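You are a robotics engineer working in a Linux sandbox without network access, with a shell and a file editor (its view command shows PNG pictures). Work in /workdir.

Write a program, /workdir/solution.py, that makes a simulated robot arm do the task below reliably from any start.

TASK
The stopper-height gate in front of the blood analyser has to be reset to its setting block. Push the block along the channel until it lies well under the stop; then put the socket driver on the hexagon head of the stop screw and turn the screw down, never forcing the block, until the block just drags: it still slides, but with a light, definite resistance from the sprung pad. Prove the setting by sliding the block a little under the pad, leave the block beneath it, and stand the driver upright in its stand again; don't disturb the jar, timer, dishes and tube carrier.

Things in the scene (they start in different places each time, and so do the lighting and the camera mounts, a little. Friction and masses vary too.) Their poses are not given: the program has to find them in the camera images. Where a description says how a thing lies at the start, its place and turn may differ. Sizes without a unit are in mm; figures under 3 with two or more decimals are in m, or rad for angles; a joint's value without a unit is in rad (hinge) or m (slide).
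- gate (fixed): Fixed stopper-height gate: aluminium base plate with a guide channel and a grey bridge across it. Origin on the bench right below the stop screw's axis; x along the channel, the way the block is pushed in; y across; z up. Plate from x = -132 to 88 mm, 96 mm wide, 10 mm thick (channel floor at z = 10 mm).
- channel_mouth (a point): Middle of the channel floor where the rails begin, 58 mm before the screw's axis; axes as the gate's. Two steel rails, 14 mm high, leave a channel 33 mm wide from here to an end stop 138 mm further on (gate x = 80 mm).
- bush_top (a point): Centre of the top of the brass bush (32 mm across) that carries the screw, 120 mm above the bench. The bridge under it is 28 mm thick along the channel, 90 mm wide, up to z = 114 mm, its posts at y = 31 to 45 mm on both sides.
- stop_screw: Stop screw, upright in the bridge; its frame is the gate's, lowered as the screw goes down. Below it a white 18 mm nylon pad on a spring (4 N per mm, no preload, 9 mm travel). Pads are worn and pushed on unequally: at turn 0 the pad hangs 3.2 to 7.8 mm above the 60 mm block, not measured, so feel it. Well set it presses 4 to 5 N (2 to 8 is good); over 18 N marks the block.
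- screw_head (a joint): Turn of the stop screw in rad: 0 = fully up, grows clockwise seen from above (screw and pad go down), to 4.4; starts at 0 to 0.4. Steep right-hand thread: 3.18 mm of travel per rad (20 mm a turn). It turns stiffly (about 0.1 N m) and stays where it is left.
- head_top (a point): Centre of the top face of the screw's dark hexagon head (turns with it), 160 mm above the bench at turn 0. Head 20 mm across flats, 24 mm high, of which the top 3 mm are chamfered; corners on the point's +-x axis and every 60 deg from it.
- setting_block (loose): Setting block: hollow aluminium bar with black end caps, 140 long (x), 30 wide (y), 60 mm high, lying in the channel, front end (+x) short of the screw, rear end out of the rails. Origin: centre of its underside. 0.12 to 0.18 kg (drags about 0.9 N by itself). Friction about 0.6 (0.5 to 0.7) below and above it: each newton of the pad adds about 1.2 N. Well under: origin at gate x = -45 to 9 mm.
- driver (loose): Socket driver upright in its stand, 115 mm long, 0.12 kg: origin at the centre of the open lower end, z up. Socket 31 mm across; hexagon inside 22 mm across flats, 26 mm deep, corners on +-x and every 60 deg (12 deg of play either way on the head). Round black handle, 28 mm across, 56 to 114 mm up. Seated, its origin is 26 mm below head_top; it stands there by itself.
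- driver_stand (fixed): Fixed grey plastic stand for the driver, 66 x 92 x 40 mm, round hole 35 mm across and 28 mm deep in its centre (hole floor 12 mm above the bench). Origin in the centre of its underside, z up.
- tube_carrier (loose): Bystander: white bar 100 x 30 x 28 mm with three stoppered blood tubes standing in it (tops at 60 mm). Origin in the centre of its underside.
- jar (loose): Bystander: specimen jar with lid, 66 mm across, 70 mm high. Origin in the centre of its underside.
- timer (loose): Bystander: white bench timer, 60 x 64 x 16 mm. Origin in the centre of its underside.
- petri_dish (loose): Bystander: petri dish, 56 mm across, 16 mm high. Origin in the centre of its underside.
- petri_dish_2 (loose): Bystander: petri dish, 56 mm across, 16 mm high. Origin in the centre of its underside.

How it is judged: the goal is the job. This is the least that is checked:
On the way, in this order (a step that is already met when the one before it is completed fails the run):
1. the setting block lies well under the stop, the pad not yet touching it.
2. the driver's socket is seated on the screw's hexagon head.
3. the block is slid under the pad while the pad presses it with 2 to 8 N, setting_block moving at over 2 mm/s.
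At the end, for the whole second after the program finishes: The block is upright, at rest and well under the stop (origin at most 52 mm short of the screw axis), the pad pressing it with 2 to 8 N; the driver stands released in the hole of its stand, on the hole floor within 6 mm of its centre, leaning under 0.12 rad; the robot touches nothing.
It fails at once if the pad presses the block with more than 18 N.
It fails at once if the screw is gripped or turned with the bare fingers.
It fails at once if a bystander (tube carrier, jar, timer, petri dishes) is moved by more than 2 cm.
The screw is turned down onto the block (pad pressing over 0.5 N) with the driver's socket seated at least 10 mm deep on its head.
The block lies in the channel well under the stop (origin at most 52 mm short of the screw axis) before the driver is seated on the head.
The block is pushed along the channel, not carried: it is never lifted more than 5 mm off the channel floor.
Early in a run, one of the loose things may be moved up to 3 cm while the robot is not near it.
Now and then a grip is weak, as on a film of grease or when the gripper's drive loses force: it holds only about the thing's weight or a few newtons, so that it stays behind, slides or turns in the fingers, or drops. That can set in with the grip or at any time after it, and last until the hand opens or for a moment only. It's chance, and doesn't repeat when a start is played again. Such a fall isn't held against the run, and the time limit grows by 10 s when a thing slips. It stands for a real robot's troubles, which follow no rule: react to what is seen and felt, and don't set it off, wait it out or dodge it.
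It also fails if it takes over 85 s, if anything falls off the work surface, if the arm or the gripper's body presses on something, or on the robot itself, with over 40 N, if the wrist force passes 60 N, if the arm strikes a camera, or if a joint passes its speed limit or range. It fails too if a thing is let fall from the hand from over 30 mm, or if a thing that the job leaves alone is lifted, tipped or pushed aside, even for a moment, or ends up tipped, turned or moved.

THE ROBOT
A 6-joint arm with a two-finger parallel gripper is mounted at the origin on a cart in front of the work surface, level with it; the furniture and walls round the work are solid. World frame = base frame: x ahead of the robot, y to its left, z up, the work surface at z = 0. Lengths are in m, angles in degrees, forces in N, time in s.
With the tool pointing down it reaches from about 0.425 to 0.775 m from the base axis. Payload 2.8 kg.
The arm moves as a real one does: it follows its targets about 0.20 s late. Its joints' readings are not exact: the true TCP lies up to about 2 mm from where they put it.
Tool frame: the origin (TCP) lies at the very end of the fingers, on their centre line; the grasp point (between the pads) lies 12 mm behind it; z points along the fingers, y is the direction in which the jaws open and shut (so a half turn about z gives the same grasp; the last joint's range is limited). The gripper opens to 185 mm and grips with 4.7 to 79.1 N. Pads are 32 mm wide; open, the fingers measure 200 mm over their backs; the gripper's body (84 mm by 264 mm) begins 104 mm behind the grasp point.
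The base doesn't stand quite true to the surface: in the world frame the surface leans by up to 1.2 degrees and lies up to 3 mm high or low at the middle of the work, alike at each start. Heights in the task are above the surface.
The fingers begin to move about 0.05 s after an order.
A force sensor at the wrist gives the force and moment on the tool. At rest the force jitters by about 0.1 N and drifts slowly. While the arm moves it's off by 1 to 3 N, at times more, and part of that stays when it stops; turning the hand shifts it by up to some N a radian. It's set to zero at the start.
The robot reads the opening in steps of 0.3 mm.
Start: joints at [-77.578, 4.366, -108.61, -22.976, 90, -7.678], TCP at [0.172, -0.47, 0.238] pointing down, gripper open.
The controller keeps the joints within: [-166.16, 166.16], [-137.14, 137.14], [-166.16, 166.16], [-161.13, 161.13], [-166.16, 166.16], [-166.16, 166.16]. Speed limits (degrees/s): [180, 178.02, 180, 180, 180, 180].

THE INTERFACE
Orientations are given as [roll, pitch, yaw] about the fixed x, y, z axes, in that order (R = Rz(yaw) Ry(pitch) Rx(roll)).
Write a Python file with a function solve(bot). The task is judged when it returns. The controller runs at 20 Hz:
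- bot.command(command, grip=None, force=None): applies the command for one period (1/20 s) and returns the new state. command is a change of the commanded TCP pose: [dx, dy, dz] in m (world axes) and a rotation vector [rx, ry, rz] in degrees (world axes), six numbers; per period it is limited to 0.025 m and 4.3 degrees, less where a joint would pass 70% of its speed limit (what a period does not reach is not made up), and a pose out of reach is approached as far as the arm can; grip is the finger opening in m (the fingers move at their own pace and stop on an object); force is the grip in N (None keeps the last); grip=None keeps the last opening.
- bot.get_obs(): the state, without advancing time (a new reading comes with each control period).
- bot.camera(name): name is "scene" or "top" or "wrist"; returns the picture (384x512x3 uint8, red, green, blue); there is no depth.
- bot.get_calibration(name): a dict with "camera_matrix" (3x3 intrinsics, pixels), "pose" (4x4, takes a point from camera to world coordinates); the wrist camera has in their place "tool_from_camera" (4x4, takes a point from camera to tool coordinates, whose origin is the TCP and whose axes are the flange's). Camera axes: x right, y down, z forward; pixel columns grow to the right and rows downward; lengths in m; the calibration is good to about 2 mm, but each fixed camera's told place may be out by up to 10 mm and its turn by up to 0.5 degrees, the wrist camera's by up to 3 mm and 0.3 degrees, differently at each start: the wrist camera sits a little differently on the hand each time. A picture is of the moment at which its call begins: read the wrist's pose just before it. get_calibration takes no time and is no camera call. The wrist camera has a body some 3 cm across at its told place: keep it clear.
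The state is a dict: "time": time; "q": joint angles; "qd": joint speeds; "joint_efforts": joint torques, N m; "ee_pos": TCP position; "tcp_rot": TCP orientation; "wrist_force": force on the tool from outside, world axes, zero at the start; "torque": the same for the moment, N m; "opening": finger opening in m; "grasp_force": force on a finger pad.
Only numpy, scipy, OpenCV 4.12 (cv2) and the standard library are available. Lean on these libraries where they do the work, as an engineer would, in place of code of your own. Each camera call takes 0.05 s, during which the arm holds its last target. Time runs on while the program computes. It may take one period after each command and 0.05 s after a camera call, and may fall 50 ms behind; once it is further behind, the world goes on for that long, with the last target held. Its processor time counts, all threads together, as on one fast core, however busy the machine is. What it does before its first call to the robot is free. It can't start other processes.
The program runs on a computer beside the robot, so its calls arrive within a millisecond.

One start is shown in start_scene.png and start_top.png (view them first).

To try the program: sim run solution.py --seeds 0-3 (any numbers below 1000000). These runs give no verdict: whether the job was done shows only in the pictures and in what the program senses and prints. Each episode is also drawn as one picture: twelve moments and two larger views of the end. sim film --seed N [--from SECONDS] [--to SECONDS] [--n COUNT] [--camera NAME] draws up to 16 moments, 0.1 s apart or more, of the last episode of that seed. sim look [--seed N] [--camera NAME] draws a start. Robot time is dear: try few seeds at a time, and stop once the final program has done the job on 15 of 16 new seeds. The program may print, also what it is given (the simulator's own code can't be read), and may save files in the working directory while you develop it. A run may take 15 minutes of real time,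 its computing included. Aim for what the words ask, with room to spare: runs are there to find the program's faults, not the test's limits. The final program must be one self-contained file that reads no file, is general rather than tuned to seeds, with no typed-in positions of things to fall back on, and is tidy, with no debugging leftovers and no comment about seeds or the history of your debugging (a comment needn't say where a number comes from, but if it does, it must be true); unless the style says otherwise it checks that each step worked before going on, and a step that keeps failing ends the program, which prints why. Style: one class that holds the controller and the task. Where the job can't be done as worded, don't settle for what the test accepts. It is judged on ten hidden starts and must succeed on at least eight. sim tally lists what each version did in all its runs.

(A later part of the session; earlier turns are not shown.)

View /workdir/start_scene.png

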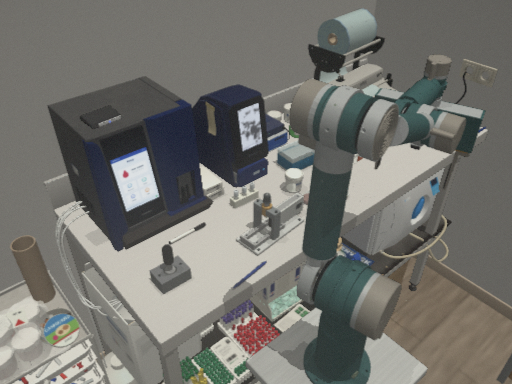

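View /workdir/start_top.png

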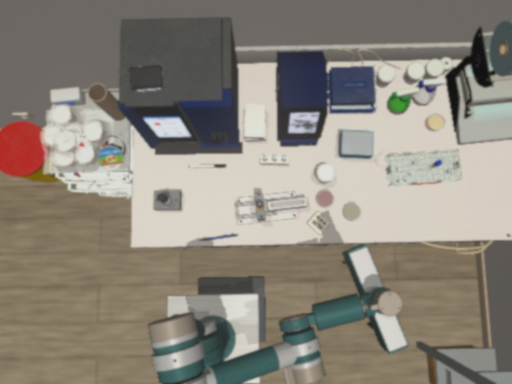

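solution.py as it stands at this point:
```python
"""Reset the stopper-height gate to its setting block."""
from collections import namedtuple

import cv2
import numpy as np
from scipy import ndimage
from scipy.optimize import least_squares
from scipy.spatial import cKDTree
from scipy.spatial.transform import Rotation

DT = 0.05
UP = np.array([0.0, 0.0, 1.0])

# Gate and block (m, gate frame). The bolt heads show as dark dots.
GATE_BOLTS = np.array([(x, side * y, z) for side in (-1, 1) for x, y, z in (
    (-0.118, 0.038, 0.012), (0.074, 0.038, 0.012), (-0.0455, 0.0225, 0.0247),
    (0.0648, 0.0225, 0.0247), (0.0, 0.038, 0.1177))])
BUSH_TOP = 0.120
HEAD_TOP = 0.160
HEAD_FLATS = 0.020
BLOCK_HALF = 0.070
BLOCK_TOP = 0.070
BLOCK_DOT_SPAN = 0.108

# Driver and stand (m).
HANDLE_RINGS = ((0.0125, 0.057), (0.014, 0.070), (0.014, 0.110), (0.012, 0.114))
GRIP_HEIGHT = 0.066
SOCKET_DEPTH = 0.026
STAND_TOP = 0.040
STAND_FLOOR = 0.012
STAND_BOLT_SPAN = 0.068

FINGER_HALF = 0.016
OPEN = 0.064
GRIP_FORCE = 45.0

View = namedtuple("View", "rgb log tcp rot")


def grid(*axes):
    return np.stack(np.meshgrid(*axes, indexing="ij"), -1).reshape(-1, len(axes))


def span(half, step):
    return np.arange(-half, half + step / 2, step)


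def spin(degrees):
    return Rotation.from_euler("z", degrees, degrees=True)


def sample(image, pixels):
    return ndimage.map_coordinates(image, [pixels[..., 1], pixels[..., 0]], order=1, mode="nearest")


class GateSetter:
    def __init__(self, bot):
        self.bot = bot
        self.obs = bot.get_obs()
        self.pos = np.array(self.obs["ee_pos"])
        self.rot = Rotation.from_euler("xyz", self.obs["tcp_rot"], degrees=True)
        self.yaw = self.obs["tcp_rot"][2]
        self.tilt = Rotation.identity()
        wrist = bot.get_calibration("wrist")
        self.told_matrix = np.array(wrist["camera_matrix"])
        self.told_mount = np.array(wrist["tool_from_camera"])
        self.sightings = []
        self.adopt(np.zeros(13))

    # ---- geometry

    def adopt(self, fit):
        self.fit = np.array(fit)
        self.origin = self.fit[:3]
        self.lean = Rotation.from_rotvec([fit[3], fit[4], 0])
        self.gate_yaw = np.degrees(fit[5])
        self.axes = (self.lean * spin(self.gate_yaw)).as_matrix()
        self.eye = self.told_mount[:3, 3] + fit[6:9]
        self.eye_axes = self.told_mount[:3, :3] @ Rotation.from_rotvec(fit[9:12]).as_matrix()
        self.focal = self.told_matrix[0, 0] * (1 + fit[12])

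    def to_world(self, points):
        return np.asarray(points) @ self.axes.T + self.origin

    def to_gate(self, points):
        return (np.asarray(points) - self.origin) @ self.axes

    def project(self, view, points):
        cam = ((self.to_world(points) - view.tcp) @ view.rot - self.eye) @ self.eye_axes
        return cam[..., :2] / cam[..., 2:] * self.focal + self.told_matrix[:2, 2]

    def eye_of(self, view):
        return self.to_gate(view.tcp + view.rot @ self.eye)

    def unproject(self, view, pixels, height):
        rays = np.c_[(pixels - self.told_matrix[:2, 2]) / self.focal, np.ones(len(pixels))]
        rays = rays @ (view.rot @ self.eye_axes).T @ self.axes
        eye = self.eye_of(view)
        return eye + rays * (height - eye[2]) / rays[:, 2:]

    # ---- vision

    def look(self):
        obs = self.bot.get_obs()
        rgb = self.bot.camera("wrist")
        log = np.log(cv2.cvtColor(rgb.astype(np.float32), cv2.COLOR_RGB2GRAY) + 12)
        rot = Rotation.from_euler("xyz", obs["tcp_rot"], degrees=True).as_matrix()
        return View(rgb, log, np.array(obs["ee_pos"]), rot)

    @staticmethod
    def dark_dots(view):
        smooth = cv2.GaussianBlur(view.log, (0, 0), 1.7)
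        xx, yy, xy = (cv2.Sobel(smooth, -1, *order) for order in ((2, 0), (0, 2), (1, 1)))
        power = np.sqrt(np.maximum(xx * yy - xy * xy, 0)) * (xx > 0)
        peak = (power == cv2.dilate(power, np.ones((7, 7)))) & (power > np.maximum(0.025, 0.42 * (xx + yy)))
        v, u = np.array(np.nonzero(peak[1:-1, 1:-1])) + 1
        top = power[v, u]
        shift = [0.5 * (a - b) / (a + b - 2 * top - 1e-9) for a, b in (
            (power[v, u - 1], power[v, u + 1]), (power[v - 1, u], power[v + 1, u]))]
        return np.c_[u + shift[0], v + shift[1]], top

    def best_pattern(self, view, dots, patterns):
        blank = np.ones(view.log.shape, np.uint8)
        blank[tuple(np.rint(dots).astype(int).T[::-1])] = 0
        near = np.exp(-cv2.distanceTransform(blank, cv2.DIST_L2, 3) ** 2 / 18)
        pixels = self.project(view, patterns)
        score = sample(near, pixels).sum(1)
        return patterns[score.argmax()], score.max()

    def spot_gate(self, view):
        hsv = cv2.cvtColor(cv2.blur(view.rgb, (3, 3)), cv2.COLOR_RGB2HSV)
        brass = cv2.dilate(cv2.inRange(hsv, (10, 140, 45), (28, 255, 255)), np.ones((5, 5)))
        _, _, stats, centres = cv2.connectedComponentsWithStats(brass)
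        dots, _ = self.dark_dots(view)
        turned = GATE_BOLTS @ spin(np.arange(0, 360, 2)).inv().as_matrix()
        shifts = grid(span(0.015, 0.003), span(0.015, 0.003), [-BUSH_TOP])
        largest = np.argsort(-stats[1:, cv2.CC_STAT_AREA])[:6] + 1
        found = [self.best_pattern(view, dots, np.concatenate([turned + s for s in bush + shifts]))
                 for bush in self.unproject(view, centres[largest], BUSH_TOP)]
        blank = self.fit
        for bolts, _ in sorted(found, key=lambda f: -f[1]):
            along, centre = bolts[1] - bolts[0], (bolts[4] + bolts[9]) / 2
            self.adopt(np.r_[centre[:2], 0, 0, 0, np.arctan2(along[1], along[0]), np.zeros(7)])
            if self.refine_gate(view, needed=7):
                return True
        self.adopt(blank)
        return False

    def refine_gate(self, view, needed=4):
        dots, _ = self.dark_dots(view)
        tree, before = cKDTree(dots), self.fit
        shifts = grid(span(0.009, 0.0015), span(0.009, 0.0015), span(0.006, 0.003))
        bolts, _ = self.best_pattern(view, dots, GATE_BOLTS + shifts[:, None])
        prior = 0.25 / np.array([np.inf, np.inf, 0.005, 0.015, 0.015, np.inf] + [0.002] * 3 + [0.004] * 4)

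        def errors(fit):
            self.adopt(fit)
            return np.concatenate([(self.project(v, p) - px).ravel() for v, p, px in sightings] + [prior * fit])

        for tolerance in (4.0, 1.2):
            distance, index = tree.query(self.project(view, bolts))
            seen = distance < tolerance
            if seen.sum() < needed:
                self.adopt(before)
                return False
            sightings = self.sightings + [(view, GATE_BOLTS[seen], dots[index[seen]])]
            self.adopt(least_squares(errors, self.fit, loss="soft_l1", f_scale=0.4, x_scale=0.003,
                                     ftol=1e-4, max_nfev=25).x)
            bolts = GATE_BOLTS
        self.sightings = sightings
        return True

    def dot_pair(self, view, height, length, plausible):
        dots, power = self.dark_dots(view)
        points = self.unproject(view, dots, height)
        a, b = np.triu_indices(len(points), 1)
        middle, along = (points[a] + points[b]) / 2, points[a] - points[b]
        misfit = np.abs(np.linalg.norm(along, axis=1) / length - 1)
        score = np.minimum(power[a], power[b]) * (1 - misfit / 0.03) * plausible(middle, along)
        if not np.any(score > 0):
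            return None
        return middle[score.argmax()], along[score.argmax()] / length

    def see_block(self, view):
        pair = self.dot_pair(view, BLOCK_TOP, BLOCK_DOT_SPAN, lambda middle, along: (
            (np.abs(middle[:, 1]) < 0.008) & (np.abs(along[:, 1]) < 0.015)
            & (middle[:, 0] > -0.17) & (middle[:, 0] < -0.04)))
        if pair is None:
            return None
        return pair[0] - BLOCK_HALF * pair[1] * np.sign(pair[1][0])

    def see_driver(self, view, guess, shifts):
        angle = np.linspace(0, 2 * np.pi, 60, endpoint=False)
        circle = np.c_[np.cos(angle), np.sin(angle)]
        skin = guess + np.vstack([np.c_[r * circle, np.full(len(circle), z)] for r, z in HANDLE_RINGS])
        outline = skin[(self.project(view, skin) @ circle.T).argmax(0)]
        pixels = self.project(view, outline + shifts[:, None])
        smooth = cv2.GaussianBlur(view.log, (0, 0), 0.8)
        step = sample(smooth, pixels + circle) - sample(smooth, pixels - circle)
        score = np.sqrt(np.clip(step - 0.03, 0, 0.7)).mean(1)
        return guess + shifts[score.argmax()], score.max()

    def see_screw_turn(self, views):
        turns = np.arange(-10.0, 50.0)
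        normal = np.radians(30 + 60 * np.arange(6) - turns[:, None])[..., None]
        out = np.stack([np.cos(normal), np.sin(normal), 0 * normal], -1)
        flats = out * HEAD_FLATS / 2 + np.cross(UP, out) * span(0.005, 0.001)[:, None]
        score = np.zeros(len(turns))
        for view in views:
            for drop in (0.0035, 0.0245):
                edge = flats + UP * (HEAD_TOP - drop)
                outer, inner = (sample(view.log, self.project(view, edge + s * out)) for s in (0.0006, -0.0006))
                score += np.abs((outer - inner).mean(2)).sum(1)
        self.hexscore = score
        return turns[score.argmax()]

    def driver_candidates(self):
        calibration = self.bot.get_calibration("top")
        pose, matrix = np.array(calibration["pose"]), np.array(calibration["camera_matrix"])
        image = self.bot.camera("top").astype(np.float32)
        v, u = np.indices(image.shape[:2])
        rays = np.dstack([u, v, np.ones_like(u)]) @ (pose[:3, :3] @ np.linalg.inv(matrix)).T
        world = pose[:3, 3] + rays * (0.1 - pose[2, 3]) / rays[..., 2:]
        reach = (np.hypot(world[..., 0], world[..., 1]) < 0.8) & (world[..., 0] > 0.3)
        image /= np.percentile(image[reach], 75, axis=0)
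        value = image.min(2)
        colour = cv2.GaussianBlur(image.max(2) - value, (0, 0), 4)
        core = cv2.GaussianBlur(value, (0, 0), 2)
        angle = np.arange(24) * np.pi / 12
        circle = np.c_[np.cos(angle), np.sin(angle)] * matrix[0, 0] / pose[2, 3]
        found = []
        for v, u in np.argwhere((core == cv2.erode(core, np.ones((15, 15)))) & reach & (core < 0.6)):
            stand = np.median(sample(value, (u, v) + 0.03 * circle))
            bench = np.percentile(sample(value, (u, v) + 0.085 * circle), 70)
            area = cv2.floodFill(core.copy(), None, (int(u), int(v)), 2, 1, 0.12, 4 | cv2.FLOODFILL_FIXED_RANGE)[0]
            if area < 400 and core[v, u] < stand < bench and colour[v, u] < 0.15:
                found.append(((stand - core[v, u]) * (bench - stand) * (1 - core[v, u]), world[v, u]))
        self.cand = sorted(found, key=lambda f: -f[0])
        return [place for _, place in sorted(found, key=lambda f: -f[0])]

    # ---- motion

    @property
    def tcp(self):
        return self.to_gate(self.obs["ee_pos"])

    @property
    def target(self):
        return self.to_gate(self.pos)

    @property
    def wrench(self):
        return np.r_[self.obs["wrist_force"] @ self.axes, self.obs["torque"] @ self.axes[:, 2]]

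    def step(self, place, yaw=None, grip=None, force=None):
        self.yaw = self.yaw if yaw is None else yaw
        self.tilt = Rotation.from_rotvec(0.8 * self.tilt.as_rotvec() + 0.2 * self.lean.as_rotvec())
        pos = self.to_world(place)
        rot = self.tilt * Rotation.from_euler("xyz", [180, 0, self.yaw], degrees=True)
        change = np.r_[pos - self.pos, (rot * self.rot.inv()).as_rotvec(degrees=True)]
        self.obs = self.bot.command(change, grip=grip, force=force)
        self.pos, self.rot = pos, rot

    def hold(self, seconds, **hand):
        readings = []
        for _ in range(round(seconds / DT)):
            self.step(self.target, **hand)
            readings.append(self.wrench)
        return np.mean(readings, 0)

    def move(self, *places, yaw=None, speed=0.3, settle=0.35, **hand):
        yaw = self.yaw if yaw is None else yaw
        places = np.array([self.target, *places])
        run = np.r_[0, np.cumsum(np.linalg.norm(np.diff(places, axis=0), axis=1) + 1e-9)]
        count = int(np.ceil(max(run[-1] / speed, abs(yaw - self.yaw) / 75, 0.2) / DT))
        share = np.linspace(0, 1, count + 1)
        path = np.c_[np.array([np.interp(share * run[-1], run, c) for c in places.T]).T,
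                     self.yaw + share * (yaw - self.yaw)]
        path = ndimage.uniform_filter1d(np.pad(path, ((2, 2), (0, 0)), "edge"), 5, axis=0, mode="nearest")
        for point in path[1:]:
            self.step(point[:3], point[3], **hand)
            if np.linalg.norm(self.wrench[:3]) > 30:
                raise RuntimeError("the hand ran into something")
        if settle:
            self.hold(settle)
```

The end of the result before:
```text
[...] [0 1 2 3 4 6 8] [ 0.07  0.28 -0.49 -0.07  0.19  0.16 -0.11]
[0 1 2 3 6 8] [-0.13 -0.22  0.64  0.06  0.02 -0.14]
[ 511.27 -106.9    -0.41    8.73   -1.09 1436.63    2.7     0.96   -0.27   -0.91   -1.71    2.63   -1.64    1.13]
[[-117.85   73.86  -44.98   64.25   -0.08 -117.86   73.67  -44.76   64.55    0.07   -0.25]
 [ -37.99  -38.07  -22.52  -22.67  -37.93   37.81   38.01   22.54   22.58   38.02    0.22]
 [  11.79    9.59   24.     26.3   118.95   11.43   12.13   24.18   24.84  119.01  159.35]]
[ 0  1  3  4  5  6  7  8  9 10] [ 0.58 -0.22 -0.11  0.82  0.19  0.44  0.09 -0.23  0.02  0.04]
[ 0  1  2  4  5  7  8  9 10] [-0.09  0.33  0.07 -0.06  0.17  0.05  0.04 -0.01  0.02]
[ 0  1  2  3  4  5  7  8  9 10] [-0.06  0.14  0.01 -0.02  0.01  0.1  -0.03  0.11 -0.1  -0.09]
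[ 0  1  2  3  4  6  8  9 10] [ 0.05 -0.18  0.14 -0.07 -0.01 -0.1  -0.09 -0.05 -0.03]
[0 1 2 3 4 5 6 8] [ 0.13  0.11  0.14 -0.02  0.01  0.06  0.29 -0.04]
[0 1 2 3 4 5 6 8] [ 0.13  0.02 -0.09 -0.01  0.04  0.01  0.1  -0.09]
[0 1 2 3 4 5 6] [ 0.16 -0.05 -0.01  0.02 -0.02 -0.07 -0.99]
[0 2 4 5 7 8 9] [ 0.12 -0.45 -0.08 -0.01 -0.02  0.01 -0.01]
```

```bash
cd /workdir; cat > solution.py <<'E'
"""Reset the stopper-height gate to its setting block.

The wrist camera locates the gate by its bolt heads and, seeing them from two
sides, also finds its own mounting error. The block is pushed under the stop and
the driver is seated by feel. The screw then goes down in steps too small to
force the block; after each step the driver is left on the head while the closed
fingers slide the block, whose drag tells how hard the pad presses.

Places are in the gate's frame, in m; angles are in degrees; forces in N.
"""
from collections import namedtuple

import cv2
import numpy as np
from scipy import ndimage
from scipy.optimize import least_squares
from scipy.spatial import cKDTree
from scipy.spatial.transform import Rotation

DT = 0.05
UP = np.array([0.0, 0.0, 1.0])
ALONG = np.array([1.0, 0.0, 0.0])

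# Gate. The bolt heads of plate, rails and bridge show as dark dots.
GATE_BOLTS = np.array([(x, side * y, z) for side in (-1, 1) for x, y, z in (
    (-0.118, 0.038, 0.012), (0.074, 0.038, 0.012), (-0.045, 0.0225, 0.0244),
    (0.065, 0.0225, 0.0244), (0.0, 0.038, 0.1184))])
BUSH_TOP = 0.120
HEAD_TOP = 0.160
HEAD_FLATS = 0.020
LEAD = 0.020 / 360              # screw travel per degree
PAD_RATE = 4000 * LEAD          # pad force per degree
FIRST_TOUCH = 0.0032 / LEAD     # the pad meets the block between these two turns
LAST_TOUCH = 0.0078 / LEAD
PAD_AIM = 4.5
PAD_TOLERANCE = 0.6
PAD_MOST = 7.8                  # no step is planned that could press harder

# Block.
BLOCK_HALF = 0.070
BLOCK_TOP = 0.070
BLOCK_DOT_SPAN = 0.108
BLOCK_UNDER = (-0.045, 0.009)   # where its centre is well under the stop
BLOCK_PARKED = -0.039
FRICTION = 0.6
PUSH_HEIGHT = 0.038
STROKE = 0.005                  # one trial slide

# Driver and stand.
HANDLE_RINGS = ((0.0123, 0.057), (0.0136, 0.070), (0.0134, 0.109), (0.0116, 0.114))  # radius, height
GRIP_HEIGHT = 0.064
SOCKET_DEPTH = 0.026
SOCKET_PLAY = 26.0
DRIVE_TORQUE = 0.055            # above this the socket is turning the screw, N m
STAND_TOP = 0.040
STAND_FLOOR = 0.012
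STAND_BOLT_SPAN = 0.068

# Hand.
FINGER_HALF = 0.016
OPEN = 0.070
OPEN_WIDE = 0.120
GRIP_FORCE = 45.0
CLEAR = 0.190                   # whatever is this high passes over the screw
SIDE_YAW = 10.0                 # gripper body along the bench, clear of the analysers

View = namedtuple("View", "rgb log tcp rot")


def grid(*axes):
    return np.stack(np.meshgrid(*axes, indexing="ij"), -1).reshape(-1, len(axes))


def span(half, step):
    return np.arange(-half, half + step / 2, step)


def circle(count):
    angle = np.linspace(0, 2 * np.pi, count, endpoint=False)
    return np.c_[np.cos(angle), np.sin(angle)]


def spin(degrees):
    return Rotation.from_euler("z", degrees, degrees=True)


def at_height(place, height):
    return np.array([place[0], place[1], height])


def sample(image, pixels):
    return ndimage.map_coordinates(image, [pixels[..., 1], pixels[..., 0]], order=1, mode="nearest")


class GateSetter:
    def __init__(self, bot):
        self.bot = bot
        self.obs = bot.get_obs()
        self.pos = np.array(self.obs["ee_pos"])     # commanded pose, world frame
        self.rot = Rotation.from_euler("xyz", self.obs["tcp_rot"], degrees=True)
        self.yaw = self.obs["tcp_rot"][2]
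        self.tilt = Rotation.identity()
        wrist = bot.get_calibration("wrist")
        self.matrix = np.array(wrist["camera_matrix"])
        self.mount = np.array(wrist["tool_from_camera"])
        self.adopt(np.zeros(12))
        self.sightings = []                         # (view, gate landmarks, their pixels)
        self.zero = (self.yaw, np.zeros(4))         # yaw and wrench at the last tare
        self.force_swing = 0j                       # force offset that turns with the hand
        self.drift = np.zeros(2)                    # vertical force and moment per degree
        self.block = None                           # x of the block's centre
        self.free_drag = None
        self.turn = 11.0                            # the screw's turn; mid-range until seen
        self.stand = None                           # centre of the hole's floor
        self.hang = GRIP_HEIGHT                     # socket mouth below the TCP

    # ---- geometry

    def adopt(self, fit):
        """Take over a fit: gate place, lean and yaw, then camera shift and turn."""
        self.fit = np.array(fit)
        self.origin = self.fit[:3]
        self.lean = Rotation.from_rotvec([fit[3], fit[4], 0])
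        self.axes = (self.lean * spin(np.degrees(fit[5]))).as_matrix()
        self.push_yaw = np.degrees(fit[5]) % 360 - 180      # camera on the side away from the bridge
        self.eye = self.mount[:3, 3] + fit[6:9]
        self.eye_axes = self.mount[:3, :3] @ Rotation.from_rotvec(fit[9:12]).as_matrix()

    def to_world(self, points):
        return np.asarray(points) @ self.axes.T + self.origin

    def to_gate(self, points):
        return (np.asarray(points) - self.origin) @ self.axes

    def project(self, view, points):
        cam = ((self.to_world(points) - view.tcp) @ view.rot - self.eye) @ self.eye_axes
        return (cam / cam[..., 2:]) @ self.matrix[:2].T

    def unproject(self, view, pixels, height):
        rays = np.c_[pixels, np.ones(len(pixels))] @ np.linalg.inv(self.matrix).T
        rays = rays @ (view.rot @ self.eye_axes).T @ self.axes
        eye = self.to_gate(view.tcp + view.rot @ self.eye)
        return eye + rays * (height - eye[2]) / rays[:, 2:]

    # ---- vision

    def look(self):
        obs = self.bot.get_obs()
        rgb = self.bot.camera("wrist")
        log = np.log(cv2.cvtColor(rgb.astype(np.float32), cv2.COLOR_RGB2GRAY) + 12)
        rot = Rotation.from_euler("xyz", obs["tcp_rot"], degrees=True).as_matrix()
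        return View(rgb, log, np.array(obs["ee_pos"]), rot)

    @staticmethod
    def dark_dots(image, size=1.7):
        """Sub-pixel centres and strengths of round dark spots (determinant of the Hessian)."""
        smooth = cv2.GaussianBlur(image, (0, 0), size)
        xx, yy, xy = (cv2.Sobel(smooth, -1, *order) for order in ((2, 0), (0, 2), (1, 1)))
        power = np.sqrt(np.maximum(xx * yy - xy * xy, 0)) * (xx > 0)
        peak = (power == cv2.dilate(power, np.ones((7, 7)))) & (power > np.maximum(0.025, 0.42 * (xx + yy)))
        v, u = np.array(np.nonzero(peak[1:-1, 1:-1])) + 1
        top = power[v, u]
        du, dv = (0.5 * (a - b) / (a + b - 2 * top - 1e-9) for a, b in (
            (power[v, u - 1], power[v, u + 1]), (power[v - 1, u], power[v + 1, u])))
        return np.c_[u + du, v + dv], top

    def best_pattern(self, view, dots, patterns):
        """The point pattern that falls best on the dots, and its score."""
        blank = np.ones(view.log.shape, np.uint8)
        blank[tuple(np.rint(dots).astype(int).T[::-1])] = 0
        near = np.exp(-cv2.distanceTransform(blank, cv2.DIST_L2, 3) ** 2 / 18)
        score = sample(near, self.project(view, patterns)).sum(1)
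        return patterns[score.argmax()], score.max()

    def spot_gate(self, view):
        """Look for the gate's bolt pattern round each brass-coloured patch."""
        hsv = cv2.cvtColor(cv2.blur(view.rgb, (3, 3)), cv2.COLOR_RGB2HSV)
        brass = cv2.dilate(cv2.inRange(hsv, (10, 140, 45), (28, 255, 255)), np.ones((5, 5)))
        _, _, stats, centres = cv2.connectedComponentsWithStats(brass)
        largest = np.argsort(-stats[1:, cv2.CC_STAT_AREA])[:8] + 1
        dots, _ = self.dark_dots(view.log)
        turned = GATE_BOLTS @ spin(np.arange(0, 360, 2)).as_matrix()
        shifts = grid(span(0.018, 0.003), span(0.018, 0.003), [-BUSH_TOP])
        for bush in self.unproject(view, centres[largest], BUSH_TOP):
            bolts, score = self.best_pattern(view, dots, np.concatenate([turned + s for s in bush + shifts]))
            along, centre = bolts[1] - bolts[0], (bolts[4] + bolts[9]) / 2
            self.adopt(np.r_[centre[:2], 0, 0, 0, np.arctan2(along[1], along[0]), np.zeros(6)])
            if score > 5 and self.refine_gate(view, needed=7):
                return True
            self.adopt(np.zeros(12))
        return False

    def refine_gate(self, view, needed=5):
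        """Add a view and fit the gate's pose and the camera's mount to all views so far."""
        dark, _ = self.dark_dots(view.log)
        light, _ = self.dark_dots(-view.log, 2.6)
        if len(dark) < needed or len(light) == 0:
            return False
        shifts = grid(span(0.009, 0.0015), span(0.009, 0.0015), span(0.006, 0.003))
        shift = self.best_pattern(view, dark, GATE_BOLTS + shifts[:, None])[0][0] - GATE_BOLTS[0]
        marks = np.vstack([GATE_BOLTS, self.head])      # the head carries a light dot
        prior = 0.25 / np.array([np.inf, np.inf, 0.005, 0.015, 0.015, np.inf] + [0.002] * 3 + [0.003] * 3)
        before = self.fit

        def errors(fit, sightings):
            self.adopt(fit)
            return np.concatenate([(self.project(v, p) - px).ravel() for v, p, px in sightings] + [prior * fit])

        for guess, tolerance in ((marks + shift, 4.0), (marks, 1.2)):
            expected = self.project(view, guess)
            pixels = np.vstack([dots[cKDTree(dots).query(near)[1]]
                                for dots, near in ((dark, expected[:-1]), (light, expected[-1:]))])
            seen = np.linalg.norm(pixels - expected, axis=1) < tolerance
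            if seen.sum() < needed:
                self.adopt(before)
                return False
            sightings = self.sightings + [(view, marks[seen], pixels[seen])]
            self.adopt(least_squares(errors, self.fit, args=(sightings,), loss="soft_l1", f_scale=0.3,
                                     x_scale=0.003, ftol=1e-4, max_nfev=30).x)
        self.sightings = sightings
        return True

    def dot_pair(self, view, height, length, plausible):
        """Middle and direction of the clearest plausible pair of dots this far apart, or None."""
        dots, power = self.dark_dots(view.log)
        points = self.unproject(view, dots, height)
        a, b = cKDTree(points).query_pairs(1.03 * length, output_type="ndarray").T
        middle, along = (points[a] + points[b]) / 2, points[a] - points[b]
        misfit = np.abs(np.linalg.norm(along, axis=1) / length - 1)
        score = np.minimum(power[a], power[b]) * (1 - (misfit / 0.03) ** 2) * plausible(middle, along)
        if not np.any(score > 0):
            return None
        return middle[score.argmax()], along[score.argmax()] / length

    def see_block_rear(self, view):
        """The rear end of a block that lies before the bridge, or None."""
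        pair = self.dot_pair(view, BLOCK_TOP, BLOCK_DOT_SPAN, lambda middle, along: (
            (np.abs(middle[:, 1]) < 0.008) & (np.abs(along[:, 1]) < 0.012)
            & (middle[:, 0] > -0.15) & (middle[:, 0] < -0.04)))
        return None if pair is None else pair[0] - BLOCK_HALF * pair[1] * np.sign(pair[1][0])

    def see_block_centre(self, view):
        """x of a block whose front is hidden by the bridge, from its rear dot, or None."""
        dots, power = self.dark_dots(view.log)
        x, y, _ = self.unproject(view, dots, BLOCK_TOP).T
        x = x + BLOCK_DOT_SPAN / 2
        score = power * ((np.abs(y) < 0.004) & (x > -0.085) & (x < 0.012))
        if self.block is not None:
            score *= np.where(np.abs(x - self.block) < 0.005, 5, 1)
        return x[score.argmax()] if np.any(score > 0.06) else None

    def match_handle(self, view, guess, shifts):
        """Of the driver places guess + shifts, the one that best outlines the black handle."""
        ring = circle(60)
        skin = guess + np.vstack([np.c_[r * ring, np.full(len(ring), z)] for r, z in HANDLE_RINGS])
        outline = skin[(self.project(view, skin) @ ring.T).argmax(0)]
        pixels = self.project(view, outline + shifts[:, None])
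        smooth = cv2.GaussianBlur(view.log, (0, 0), 0.8)
        step = sample(smooth, pixels + ring) - sample(smooth, pixels - ring)
        score = np.sqrt(np.maximum(step - 0.03, 0)).mean(1)
        return guess + shifts[score.argmax()], score.max()

    def see_driver(self, view, guess, reach):
        """The origin of a driver standing within reach of the guess, or None."""
        rough, _ = self.match_handle(view, guess, grid(span(reach, 0.001), span(reach, 0.001), [0]))
        place, score = self.match_handle(view, rough, grid(span(0.001, 0.0002), span(0.001, 0.0002), [0]))
        return place if score > 0.4 else None

    def see_hang(self, view):
        """How far the socket's mouth is below the TCP, or None if no driver is in the fingers."""
        shifts = grid(span(0.001, 0.0005), span(0.001, 0.0005), span(0.04, 0.001))
        tcp = self.to_gate(view.tcp)
        place, score = self.match_handle(view, tcp - UP * GRIP_HEIGHT, shifts)
        return tcp[2] - place[2] if self.gripping and score > 0.25 else None

    def see_screw_turn(self, views):
        """The screw's turn, from the upper and lower edges of its hexagon."""
        turns = np.arange(-2.0, 26.0)
        normal = np.radians(30 + 60 * np.arange(6) - turns[:, None])[..., None]
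        out = np.stack([np.cos(normal), np.sin(normal), np.zeros_like(normal)], -1)
        flats = out * HEAD_FLATS / 2 + np.cross(UP, out) * span(0.005, 0.001)[:, None]
        score = np.zeros(len(turns))
        for view in views:
            for drop in (0.003, 0.024):
                edge = flats + self.head - UP * drop
                outer, inner = (sample(view.log, self.project(view, edge + s * out)) for s in (0.0006, -0.0006))
                score += np.abs((outer - inner).mean(2)).sum(1)
        return turns[score.argmax()]

    def driver_candidates(self):
        """World places where the top camera shows a small black thing on grey, likeliest first."""
        calibration = self.bot.get_calibration("top")
        pose, matrix = np.array(calibration["pose"]), np.array(calibration["camera_matrix"])
        image = self.bot.camera("top").astype(np.float32)
        v, u = np.indices(image.shape[:2])
        rays = np.dstack([u, v, np.ones_like(u)]) @ (pose[:3, :3] @ np.linalg.inv(matrix)).T
        world = pose[:3, 3] + rays * (0.1 - pose[2, 3]) / rays[..., 2:]
        reach = (np.hypot(world[..., 0], world[..., 1]) < 0.775) & (world[..., 0] > 0.3)
        image /= np.percentile(image[reach], 75, axis=0)
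        value = image.min(2)
        colour = cv2.GaussianBlur(image.max(2) - value, (0, 0), 4)
        core = cv2.GaussianBlur(value, (0, 0), 2)
        ring = circle(24) * matrix[0, 0] / pose[2, 3]
        found = []
        for v, u in np.argwhere((core == cv2.erode(core, np.ones((15, 15)))) & reach & (core < 0.6)):
            stand = np.median(sample(value, (u, v) + 0.03 * ring))
            bench = np.percentile(sample(value, (u, v) + 0.085 * ring), 70)
            area = cv2.floodFill(core.copy(), None, (int(u), int(v)), 2, 1, 0.12, 4 | cv2.FLOODFILL_FIXED_RANGE)[0]
            if area < 400 and core[v, u] < stand < bench and colour[v, u] < 0.15:
                found.append(((stand - core[v, u]) * (bench - stand) * (1 - core[v, u]), world[v, u]))
        return [place for _, place in sorted(found, key=lambda f: -f[0])]

    # ---- state

    @property
    def tcp(self):
        return self.to_gate(self.obs["ee_pos"])

    @property
    def target(self):
        return self.to_gate(self.pos)

    @property
    def hand_yaw(self):
        return self.yaw + (self.obs["tcp_rot"][2] - self.yaw + 180) % 360 - 180

    @property
    def head(self):
        return UP * (HEAD_TOP - LEAD * self.turn)

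    @property
    def gripping(self):
        return 0.022 < self.obs["opening"] < 0.033

    @property
    def wrench(self):
        """The force and the moment about the vertical, as the sensor reads them."""
        return np.r_[self.obs["wrist_force"] @ self.axes, self.obs["torque"] @ self.axes[:, 2]]

    @property
    def load(self):
        """The wrench since the last tare, less the shift that comes from turning the hand."""
        yaw, wrench = self.zero
        swing = self.force_swing * (np.exp(1j * np.radians(self.hand_yaw)) - np.exp(1j * np.radians(yaw)))
        return self.wrench - wrench - np.r_[swing.real, swing.imag, self.drift * (self.hand_yaw - yaw)]

    def tare(self, seconds=0.2):
        self.zero = (self.yaw, self.hold(seconds))

    def learn_sensor_shift(self):
        """Tare again after a wide turn in free air and learn the sensor's shift from the change."""
        old_yaw, old = self.zero
        self.tare(0.3)
        change = self.zero[1] - old
        chord = np.exp(1j * np.radians(self.yaw)) - np.exp(1j * np.radians(old_yaw))
        self.force_swing = complex(*change[:2]) / chord
        self.drift = change[2:] / (self.yaw - old_yaw)

    # ---- motion

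    def step(self, place, yaw=None, grip=None):
        """One control period, with the tool eased square to the bench."""
        self.yaw = self.yaw if yaw is None else yaw
        self.tilt = Rotation.from_rotvec(0.8 * self.tilt.as_rotvec() + 0.2 * self.lean.as_rotvec())
        pos = self.to_world(place)
        rot = self.tilt * Rotation.from_euler("xyz", [180, 0, self.yaw], degrees=True)
        change = np.r_[pos - self.pos, (rot * self.rot.inv()).as_rotvec(degrees=True)]
        self.obs = self.bot.command(change, grip=grip, force=GRIP_FORCE)
        self.pos, self.rot = pos, rot

    def hold(self, seconds, grip=None):
        """Keep the target; returns the mean wrench."""
        readings = []
        for _ in range(round(seconds / DT)):
            self.step(self.target, grip=grip)
            readings.append(self.wrench)
        return np.mean(readings, 0)

    def move(self, *places, yaw=None, grip=None, speed=0.3, settle=0.35):
        """Pass through the places with rounded corners, stopping on a collision."""
        yaw = self.yaw if yaw is None else yaw
        places = np.array([self.target, *places])
        run = np.r_[0, np.cumsum(np.linalg.norm(np.diff(places, axis=0), axis=1) + 1e-9)]
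        count = int(np.ceil(max(run[-1] / speed, abs(yaw - self.yaw) / 75) / DT))
        share = np.linspace(0, 1, count + 1)
        path = np.c_[np.array([np.interp(share * run[-1], run, c) for c in places.T]).T,
                     self.yaw + share * (yaw - self.yaw)]
        path = ndimage.uniform_filter1d(np.pad(path, ((2, 2), (0, 0)), "edge"), 5, axis=0, mode="nearest")
        start = self.wrench
        for point in path[1:]:
            self.step(point[:3], point[3], grip)
            if np.linalg.norm((self.wrench - start)[:3]) > 30:
                raise RuntimeError("the hand ran into something")
        if settle:
            self.hold(settle)

    def trim(self):
        """In free air: wait for rest, then take out the arm's standing error."""
        for _ in range(8):
            before = self.tcp
            self.hold(0.1)
            if np.linalg.norm(self.tcp - before) < 0.0002:
                break
        place, self.pos = self.target, np.array(self.obs["ee_pos"])
        self.move(place, speed=0.05, settle=0)

    def give_way(self, press, skew=0.0):
        """A small step that yields to side loads and tends to the given downward force."""
        load = self.load
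        side = spin(skew).apply(at_height(load, 0))
        side *= max(0, 1 - 0.7 / (np.linalg.norm(side) + 1e-9))
        return np.clip(0.00002 * side + 0.00004 * (load[2] - press) * UP, -0.0005, 0.0005)

    # ---- the block

    def behind_block(self, gap):
        return np.array([self.block - BLOCK_HALF - FINGER_HALF - gap, 0, PUSH_HEIGHT])

    def slide_block(self):
        """Push the block slowly one stroke further and return its drag."""
        start = self.behind_block(0)[0]
        drags = []
        for _ in range(80):
            self.step(self.target + ALONG * DT * (0.025 if self.target[0] < start - 0.001 else 0.010))
            load = self.load
            drag = -load[0] - FRICTION * load[2]    # the fingers' own bearing on the block adds floor friction
            if self.tcp[0] > start + STROKE / 2 or drag > 20:
                drags.append(drag)
            if self.tcp[0] > start + STROKE - 0.001 and len(drags) > 2 or drag > 20:
                break
        else:
            raise RuntimeError("the block does not slide")
        reached = self.tcp[0]
        for _ in range(5):
            self.step(self.target - ALONG * 0.003)
            reached = max(reached, self.tcp[0])
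        self.block += reached - start
        return np.mean(drags)

    def push_block_under(self):
        """Push the block under the stop with closed fingers, feeling its free drag at the end."""
        for attempt in range(3):
            self.move([-0.06 + 0.02 * attempt, 0, CLEAR], yaw=self.push_yaw, grip=OPEN_WIDE)
            view = self.look()
            self.refine_gate(view)
            rear = self.see_block_rear(view) if self.block is None else None
            if rear is None:
                centre = self.see_block_centre(view)
                if centre is None:
                    continue
                rear = ALONG * (centre - BLOCK_HALF)
            start = rear - ALONG * (FINGER_HALF + 0.012)
            self.move(at_height(start, CLEAR), at_height(start, PUSH_HEIGHT), yaw=self.push_yaw, grip=0)
            self.tare()
            self.block = BLOCK_PARKED - STROKE
            self.move(self.behind_block(0), speed=0.06, settle=0)
            self.free_drag = np.clip(self.slide_block(), 0.5, 1.3)
            self.move(at_height(self.target, CLEAR), [-0.03, 0, CLEAR], grip=OPEN)
            self.tare(0.3)
            view = self.look()
            if self.block_is_under(view):
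                return view
        raise RuntimeError("could not bring the block under the stop")

    def block_is_under(self, view):
        seen = self.see_block_centre(view)
        if seen is not None and abs(seen - self.block) > 0.005:
            self.block = seen
        return seen is not None and BLOCK_UNDER[0] < seen < BLOCK_UNDER[1]

    def feel_pad(self):
        """From round the released driver, go down and slide the block; returns the pad's force."""
        if self.block + STROKE > BLOCK_UNDER[1] - 0.001:
            raise RuntimeError("no room is left in the channel to try the block again")
        exit_yaw = np.clip(self.yaw, self.push_yaw - 20, self.push_yaw + 20)
        if exit_yaw != self.yaw:
            self.move(self.target, yaw=exit_yaw, settle=0)
        start = self.behind_block(0.006)
        corner = at_height(start - ALONG * 0.008, self.target[2])
        self.move(at_height(-0.07 * ALONG, corner[2]), yaw=self.push_yaw, settle=0)
        self.move(corner - UP * 0.06, start, grip=0, settle=0.45)
        self.tare()
        return (self.slide_block() - self.free_drag) / (2 * FRICTION)

    # ---- the driver

    def grip(self):
        for _ in range(16):
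            self.hold(DT, grip=0)
            if self.obs["opening"] < 0.030:
                break
        self.hold(0.1)
        self.hang = GRIP_HEIGHT
        return self.gripping

    def find_stand(self, candidates):
        """Look down on the likely places until the driver and its stand's two bolts are seen."""
        places = [p for p in candidates if np.linalg.norm(self.to_gate(p)[:2]) > 0.06]
        for place in places[:2]:
            for back in (0.04, 0.08):
                self.move(at_height(self.to_gate(place - [back, 0, 0]), CLEAR), yaw=SIDE_YAW, grip=OPEN_WIDE)
                view = self.look()
                driver = self.see_driver(view, at_height(self.to_gate(place), STAND_FLOOR), 0.03)
                if driver is None:
                    continue
                bolts = self.dot_pair(view, STAND_TOP + 0.001, STAND_BOLT_SPAN,
                                      lambda middle, _: np.linalg.norm((middle - driver)[:, :2], axis=1) < 0.004)
                if bolts is not None:
                    self.stand = at_height(bolts[0], STAND_FLOOR)
                    return
        raise RuntimeError("could not find the driver in its stand")

    def lift_driver(self):
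        """Draw the gripped driver up; False if it did not come along and has been let go."""
        start = self.target
        self.move(start + UP * 0.010, speed=0.06, settle=0.2)
        hang = self.see_hang(self.look())
        if hang is None or hang > self.hang + 0.005:
            self.move(start, speed=0.06, settle=0.1)
            self.hold(0.3, grip=OPEN)
            return False
        self.move(at_height(start, CLEAR + self.hang), speed=0.2, settle=0.15)
        if not self.gripping:
            self.hold(0.4, grip=OPEN)
        return self.gripping

    def fetch_driver(self):
        """Take the driver out of its stand."""
        for _ in range(4):
            place = self.stand + UP * GRIP_HEIGHT
            self.move(at_height(place, np.clip(self.target[2], place[2], 0.17)), place, yaw=SIDE_YAW, grip=OPEN)
            driver = self.see_driver(self.look(), self.stand, 0.004)
            if driver is None:
                raise RuntimeError("the driver no longer stands in its stand")
            self.step(driver + UP * GRIP_HEIGHT)
            self.trim()
            if self.grip() and self.lift_driver():
                return
        raise RuntimeError("could not take the driver from its stand")

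    def hover(self, mouth):
        """Bring the socket just above an opening, allowing for any slide in the fingers."""
        self.move(at_height(mouth, self.target[2]), mouth + UP * (self.hang + 0.025), yaw=SIDE_YAW, settle=0.2)
        view = self.look()
        self.hang = self.see_hang(view)
        if self.hang is None:
            raise RuntimeError("the driver fell from the hand")
        self.move(mouth + UP * (self.hang + 0.003), speed=0.08, settle=0.15)
        self.trim()
        self.tare()
        return view

    def sink(self, floor):
        """Lower the entered socket until it rests at about the floor's height."""
        for _ in range(100):
            load, left = self.load, self.tcp[2] - self.hang - floor
            if left < 0.004 and load[2] > 2 or left < -0.005:
                return True
            speed = 0 if load[2] > 3 else 0.03 if left > 0.009 else 0.006
            self.step(self.target + self.give_way(6) - UP * speed * DT,
                      self.yaw + (0.4 * np.sign(load[3]) if abs(load[3]) > 0.035 else 0))
        return False

    def find_hexagon(self):
        """Bear lightly on the head and turn until the socket drops over it."""
        first_yaw = self.yaw
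        for _ in range(200):
            if self.tcp[2] - self.hang < self.head[2] - 0.008:
                return True
            if first_yaw - self.yaw > 100:
                break
            if self.load[2] > 1.5:
                # Sliding friction swings the side load round; the skew swings it back.
                self.step(self.target + self.give_way(4.5, skew=-40), self.yaw - 16 * DT)
            else:
                self.step(self.target + self.give_way(4.5) - UP * 0.005 * DT)
        return False

    def seat_driver(self):
        """Put the carried driver on the head; the camera confirms that it went down."""
        self.block_is_under(self.hover(self.head))
        seated = self.head[2] - SOCKET_DEPTH
        if self.block > BLOCK_UNDER[0] and self.find_hexagon() and self.sink(seated):
            hang = self.see_hang(self.look())
            if hang is not None and self.tcp[2] - hang < seated + 0.010:
                return True
        self.move(at_height(self.target, CLEAR + self.hang), speed=0.1, settle=0)
        return False

    def stow_driver(self):
        """Stand the carried driver in its stand and let go."""
        for _ in range(3):
            self.hover(at_height(self.stand, STAND_TOP))
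            if self.sink(STAND_FLOOR):
                self.hold(0.4, grip=OPEN)
                if self.see_driver(self.look(), self.stand, 0.005) is None:
                    raise RuntimeError("the driver does not stand upright in its stand")
                return
            self.move(self.target + UP * 0.03, speed=0.1, settle=0)
        raise RuntimeError("the driver does not go into its stand")

    def regrip(self, yaw):
        """Grip the driver that stands on the screw, coming in sideways if the hand is at the block."""
        place = self.head + UP * (GRIP_HEIGHT - SOCKET_DEPTH)
        if self.target[0] < -0.04:
            self.move(at_height(self.target, place[2]), place, grip=OPEN, settle=0,
                      yaw=np.clip(yaw, self.push_yaw - 20, self.push_yaw + 20))
        self.move(place, yaw=yaw, grip=OPEN, settle=0.25)
        self.tare(0.25)
        if not self.grip():
            raise RuntimeError("the driver no longer stands on the screw")

    # ---- the screw

    def twist(self, angle):
        """Turn the screw by the angle (positive: down) and let go; returns the turn that was felt.

        Only rotation under driving torque counts, which leaves out the socket's play and any
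        slip in the fingers. Whatever is felt, the hand turns at most the angle plus the play.
        """
        way, first_yaw = np.sign(angle), self.yaw
        yaws, torques = [self.hand_yaw], [0.0]
        done, driving = 0.0, False
        for _ in range(240):
            lag = way * (self.hand_yaw - self.yaw)
            left = min(abs(angle) - done - lag, abs(angle) + SOCKET_PLAY - way * (first_yaw - self.yaw),
                       158 - way * self.obs["q"][5] - lag)
            if left < 0.3 and lag < 0.8:
                break
            advance = way * np.clip(0.5 * left, 0, (45 if driving else 25) * DT)
            self.step(self.target + self.give_way(1) - UP * LEAD * advance * driving, self.yaw - advance)
            yaws.append(self.hand_yaw)
            torques.append(way * self.load[3])
            engaged = ndimage.median_filter(torques, 3, mode="nearest") > DRIVE_TORQUE
            done, driving = -way * np.diff(yaws) @ engaged[1:], engaged[-1]
        self.hold(0.3, grip=OPEN)
        self.turn += way * done
        return way * done

    def turn_screw(self, angle):
        for _ in range(4):
            if not self.gripping:
                self.regrip(self.push_yaw + max(angle / 2, angle - 20))
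            angle -= self.twist(angle)
            if abs(angle) < 6:
                return
        raise RuntimeError("the driver does not turn the screw")

    def set_pad(self):
        """Turn and try the block by turns until a slide proves the setting."""
        angle = FIRST_TOUCH + PAD_MOST / PAD_RATE - self.turn
        for _ in range(8):
            self.turn_screw(angle)
            press = self.feel_pad()
            print(f"{self.obs['time']:.1f} s: screw at {self.turn:.0f} deg, pad presses {press:.1f} N")
            short_of_time = self.obs["time"] > 60
            if abs(press - PAD_AIM) < (1.8 if short_of_time else PAD_TOLERANCE):
                return
            if press > 0.5:
                angle = (PAD_AIM - press) / PAD_RATE
            else:
                gap = max(LAST_TOUCH - self.turn, 0) / 2
                angle = min(gap + PAD_AIM / PAD_RATE, PAD_MOST / PAD_RATE)
        raise RuntimeError("the pad's force does not settle")

    # ---- the task

    def find_gate(self):
        """Sweep the wrist camera along the near edge of the arm's reach."""
        self.move(spin(-35).apply([0.47, 0, 0.24]), speed=0.38, settle=0)
        for bearing in (-8, -18, 4, 16, -30):
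            self.move(spin(bearing).apply([0.46, 0, 0.24]), yaw=-90, speed=0.38)
            if self.spot_gate(self.look()):
                return
        raise RuntimeError("could not find the gate")

    def measure_screw(self, front):
        """Add a view from the side, which tells the screw's place from the camera's own error."""
        self.refine_gate(front)
        for offset in (0, -0.02, 0.02):
            self.move([offset, offset, CLEAR], yaw=SIDE_YAW, grip=OPEN_WIDE)
            side = self.look()
            if self.refine_gate(side):
                self.learn_sensor_shift()
                self.turn = self.see_screw_turn([front, side])
                self.block = self.see_block_centre(front) or self.block
                return
        raise RuntimeError("could not see the gate from the side")

    def mount_driver(self):
        for _ in range(3):
            self.fetch_driver()
            if self.seat_driver():
                return
            self.stow_driver()
            if self.block <= BLOCK_UNDER[0]:
                self.move(at_height(self.target, CLEAR), settle=0)
                self.push_block_under()
        raise RuntimeError("the socket does not go onto the head")

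    def return_driver(self):
        for _ in range(4):
            self.regrip(self.push_yaw + 20)
            if self.lift_driver():
                self.stow_driver()
                self.move(at_height(self.target, CLEAR), settle=0.2)
                return
        raise RuntimeError("could not draw the driver off the head")

    def run(self):
        candidates = self.driver_candidates()
        self.find_gate()
        self.measure_screw(self.push_block_under())
        self.find_stand(candidates)
        self.mount_driver()
        self.set_pad()
        self.return_driver()
        print(f"done: block at x = {1000 * self.block:.0f} mm, driver in its stand")


def solve(bot):
    try:
        GateSetter(bot).run()
    except RuntimeError as problem:
        print(f"stopped: {problem}")
E
cat > dev_tail.py <<'E'

import pickle
class X(GateSetter):
    tag=''
    def step(s,*a,**k):
        super().step(*a,**k);s.L.append((s.tag,np.r_[s.obs['time'],s.target*1e3,s.tcp*1e3,s.yaw,s.hand_yaw,s.load*[1,1,1,100],s.obs['opening']*1e3,s.obs['grasp_force']]))
    def look(s):
        v=super().look();s.V.append(tuple(v));s.T.append(s.obs['time']);return v
    def match_handle(s,*a):
        r=super().match_handle(*a);s.sc=r[1];return r
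def wrap(n,tag):
    f=getattr(GateSetter,n)
    def g(s,*a,**k):
        o=s.tag;t=s.obs['time']
        if tag:s.tag=n
        r=f(s,*a,**k);s.tag=o;x=''
        if n in('see_driver','see_hang'):x='sc %.2f'%s.sc
        if n=='refine_gate':x=len(s.sightings[-1][1]) if r else ''
        if n=='twist':x='of %.1f'%a[0]
        if n=='sink':x='left %.1f'%(1e3*(s.tcp[2]-s.hang-a[0])),(s.tcp*1e3).round(1).tolist()
        if n=='find_hexagon':x='yaw %.0f'%s.yaw
        if n=='see_screw_turn':x=(s.fit*1e3).round(1).tolist()
        s.P.append(f"{t:.1f}-{s.obs['time']:.1f} {n} {None if r is None else np.round(r*1,4)} {x}");return r
    setattr(X,n,g)
for n in 'slide_block sink find_hexagon twist lift_driver'.split():wrap(n,1)
for n in 'see_driver see_hang see_block_centre see_block_rear refine_gate see_screw_turn'.split():wrap(n,0)
def solve(bot):
    s=X(bot);s.L=[];s.V=[];s.T=[];s.P=[]
    name='%04d'%(abs(bot.get_calibration('top')['pose'][:3,3].sum())*1e6%10000);print('log',name)
    try:s.run()
    except RuntimeError as e:print('STOPPED',e)
    finally:
        pickle.dump((s.L,s.V,s.T,s.fit),open(f'd/{name}.pkl','wb'));open(f'd/{name}.txt','w').write('\n'.join(s.P)+'\n')
E
cat > go.sh <<'E'
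cat solution.py dev_tail.py > dev.py; sim run dev.py --seeds $1 | tee last.txt | grep -v printed:
E
cat > lg.py <<'E'
import pickle,sys
L=pickle.load(open(f'd/{sys.argv[1]}.pkl','rb'))[0]
for t,r in [l for l in L if float(sys.argv[2])<=l[1][0]<=float(sys.argv[3])][::int(sys.argv[4])]:print(t[:5],' '.join('%.1f'%x for x in r))
E
cat > vw.py <<'E'
import pickle,sys,cv2,numpy as np
_,V,T,_=pickle.load(open(f'd/{sys.argv[1]}.pkl','rb'))
V=[cv2.putText(v[0][:325,60:460,::-1].copy(),'%.1f'%t,(5,20),0,.6,(0,0,255),2) for v,t in zip(V,T)];V+=[V[0]*0]*(-len(V)%5)
cv2.imwrite('m.png',np.vstack([np.hstack(V[i:i+5]) for i in range(0,len(V),5)]))
E
sh go.sh 2; cat d/*.txt
```

```text
seed 2: ran (52.6 s)
  peaks (forces smoothed over 0.04 s; joint_speed as a share of its limit): {'wrist_N': 24.8, 'joint_speed': 0.43}
    log 1010
    28.6 s: screw at 92 deg, pad presses 0.1 N
    35.4 s: screw at 126 deg, pad presses 1.8 N
    42.0 s: screw at 138 deg, pad presses 4.5 N
    done: block at x = -21 mm, driver in its stand
seed 2 drawn, picture: /workdir/pics/film_6_2.png
1 run
2.2-2.2 refine_gate 1 10
3.2-3.2 refine_gate 1 8
3.2-3.2 see_block_rear [-1.686e-01  1.000e-04  7.000e-02] 
6.4-7.3 slide_block 0.916 
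9.1-9.1 see_block_centre -0.0362 
9.1-9.1 refine_gate 1 9
11.2-11.2 refine_gate 1 10
11.5-11.5 see_screw_turn 6.0 [511.2, -106.8, -1.1, 9.5, -0.8, 1435.9, 3.7, 0.8, -0.4, -3.1, -1.2, 3.1]
11.5-11.5 see_block_centre -0.0362 
13.2-13.2 see_driver [0.3144 0.0669 0.012 ] sc 1.05
14.2-14.2 see_driver [0.3145 0.0668 0.012 ] sc 1.08
16.0-16.0 see_hang 0.064 sc 0.81
15.4-17.2 lift_driver 1 
18.8-18.8 see_hang 0.064 sc 0.80
20.2-20.2 see_block_centre -0.0363 
20.2-21.6 find_hexagon 1 yaw 10
21.6-22.6 sink 1 ('left -1.2', [-0.4, 0.1, 196.5])
22.6-22.6 see_hang 0.064 sc 0.82
22.6-25.6 twist 85.9472 of 86.7
27.5-28.6 slide_block 1.0502 
30.9-32.4 twist 34.3128 of 35.1
34.3-35.4 slide_block 3.0705 
37.8-38.7 twist 11.4898 of 12.2
40.6-42.0 slide_block 6.3401 
44.9-44.9 see_hang 0.062 sc 0.78
44.3-45.6 lift_driver 1 
47.5-47.5 see_hang 0.063 sc 0.80
49.0-50.0 sink 1 ('left 1.0', [314.4, 67.0, 76.0])
50.5-50.5 see_driver [0.3147 0.065  0.012 ] sc 1.08
```

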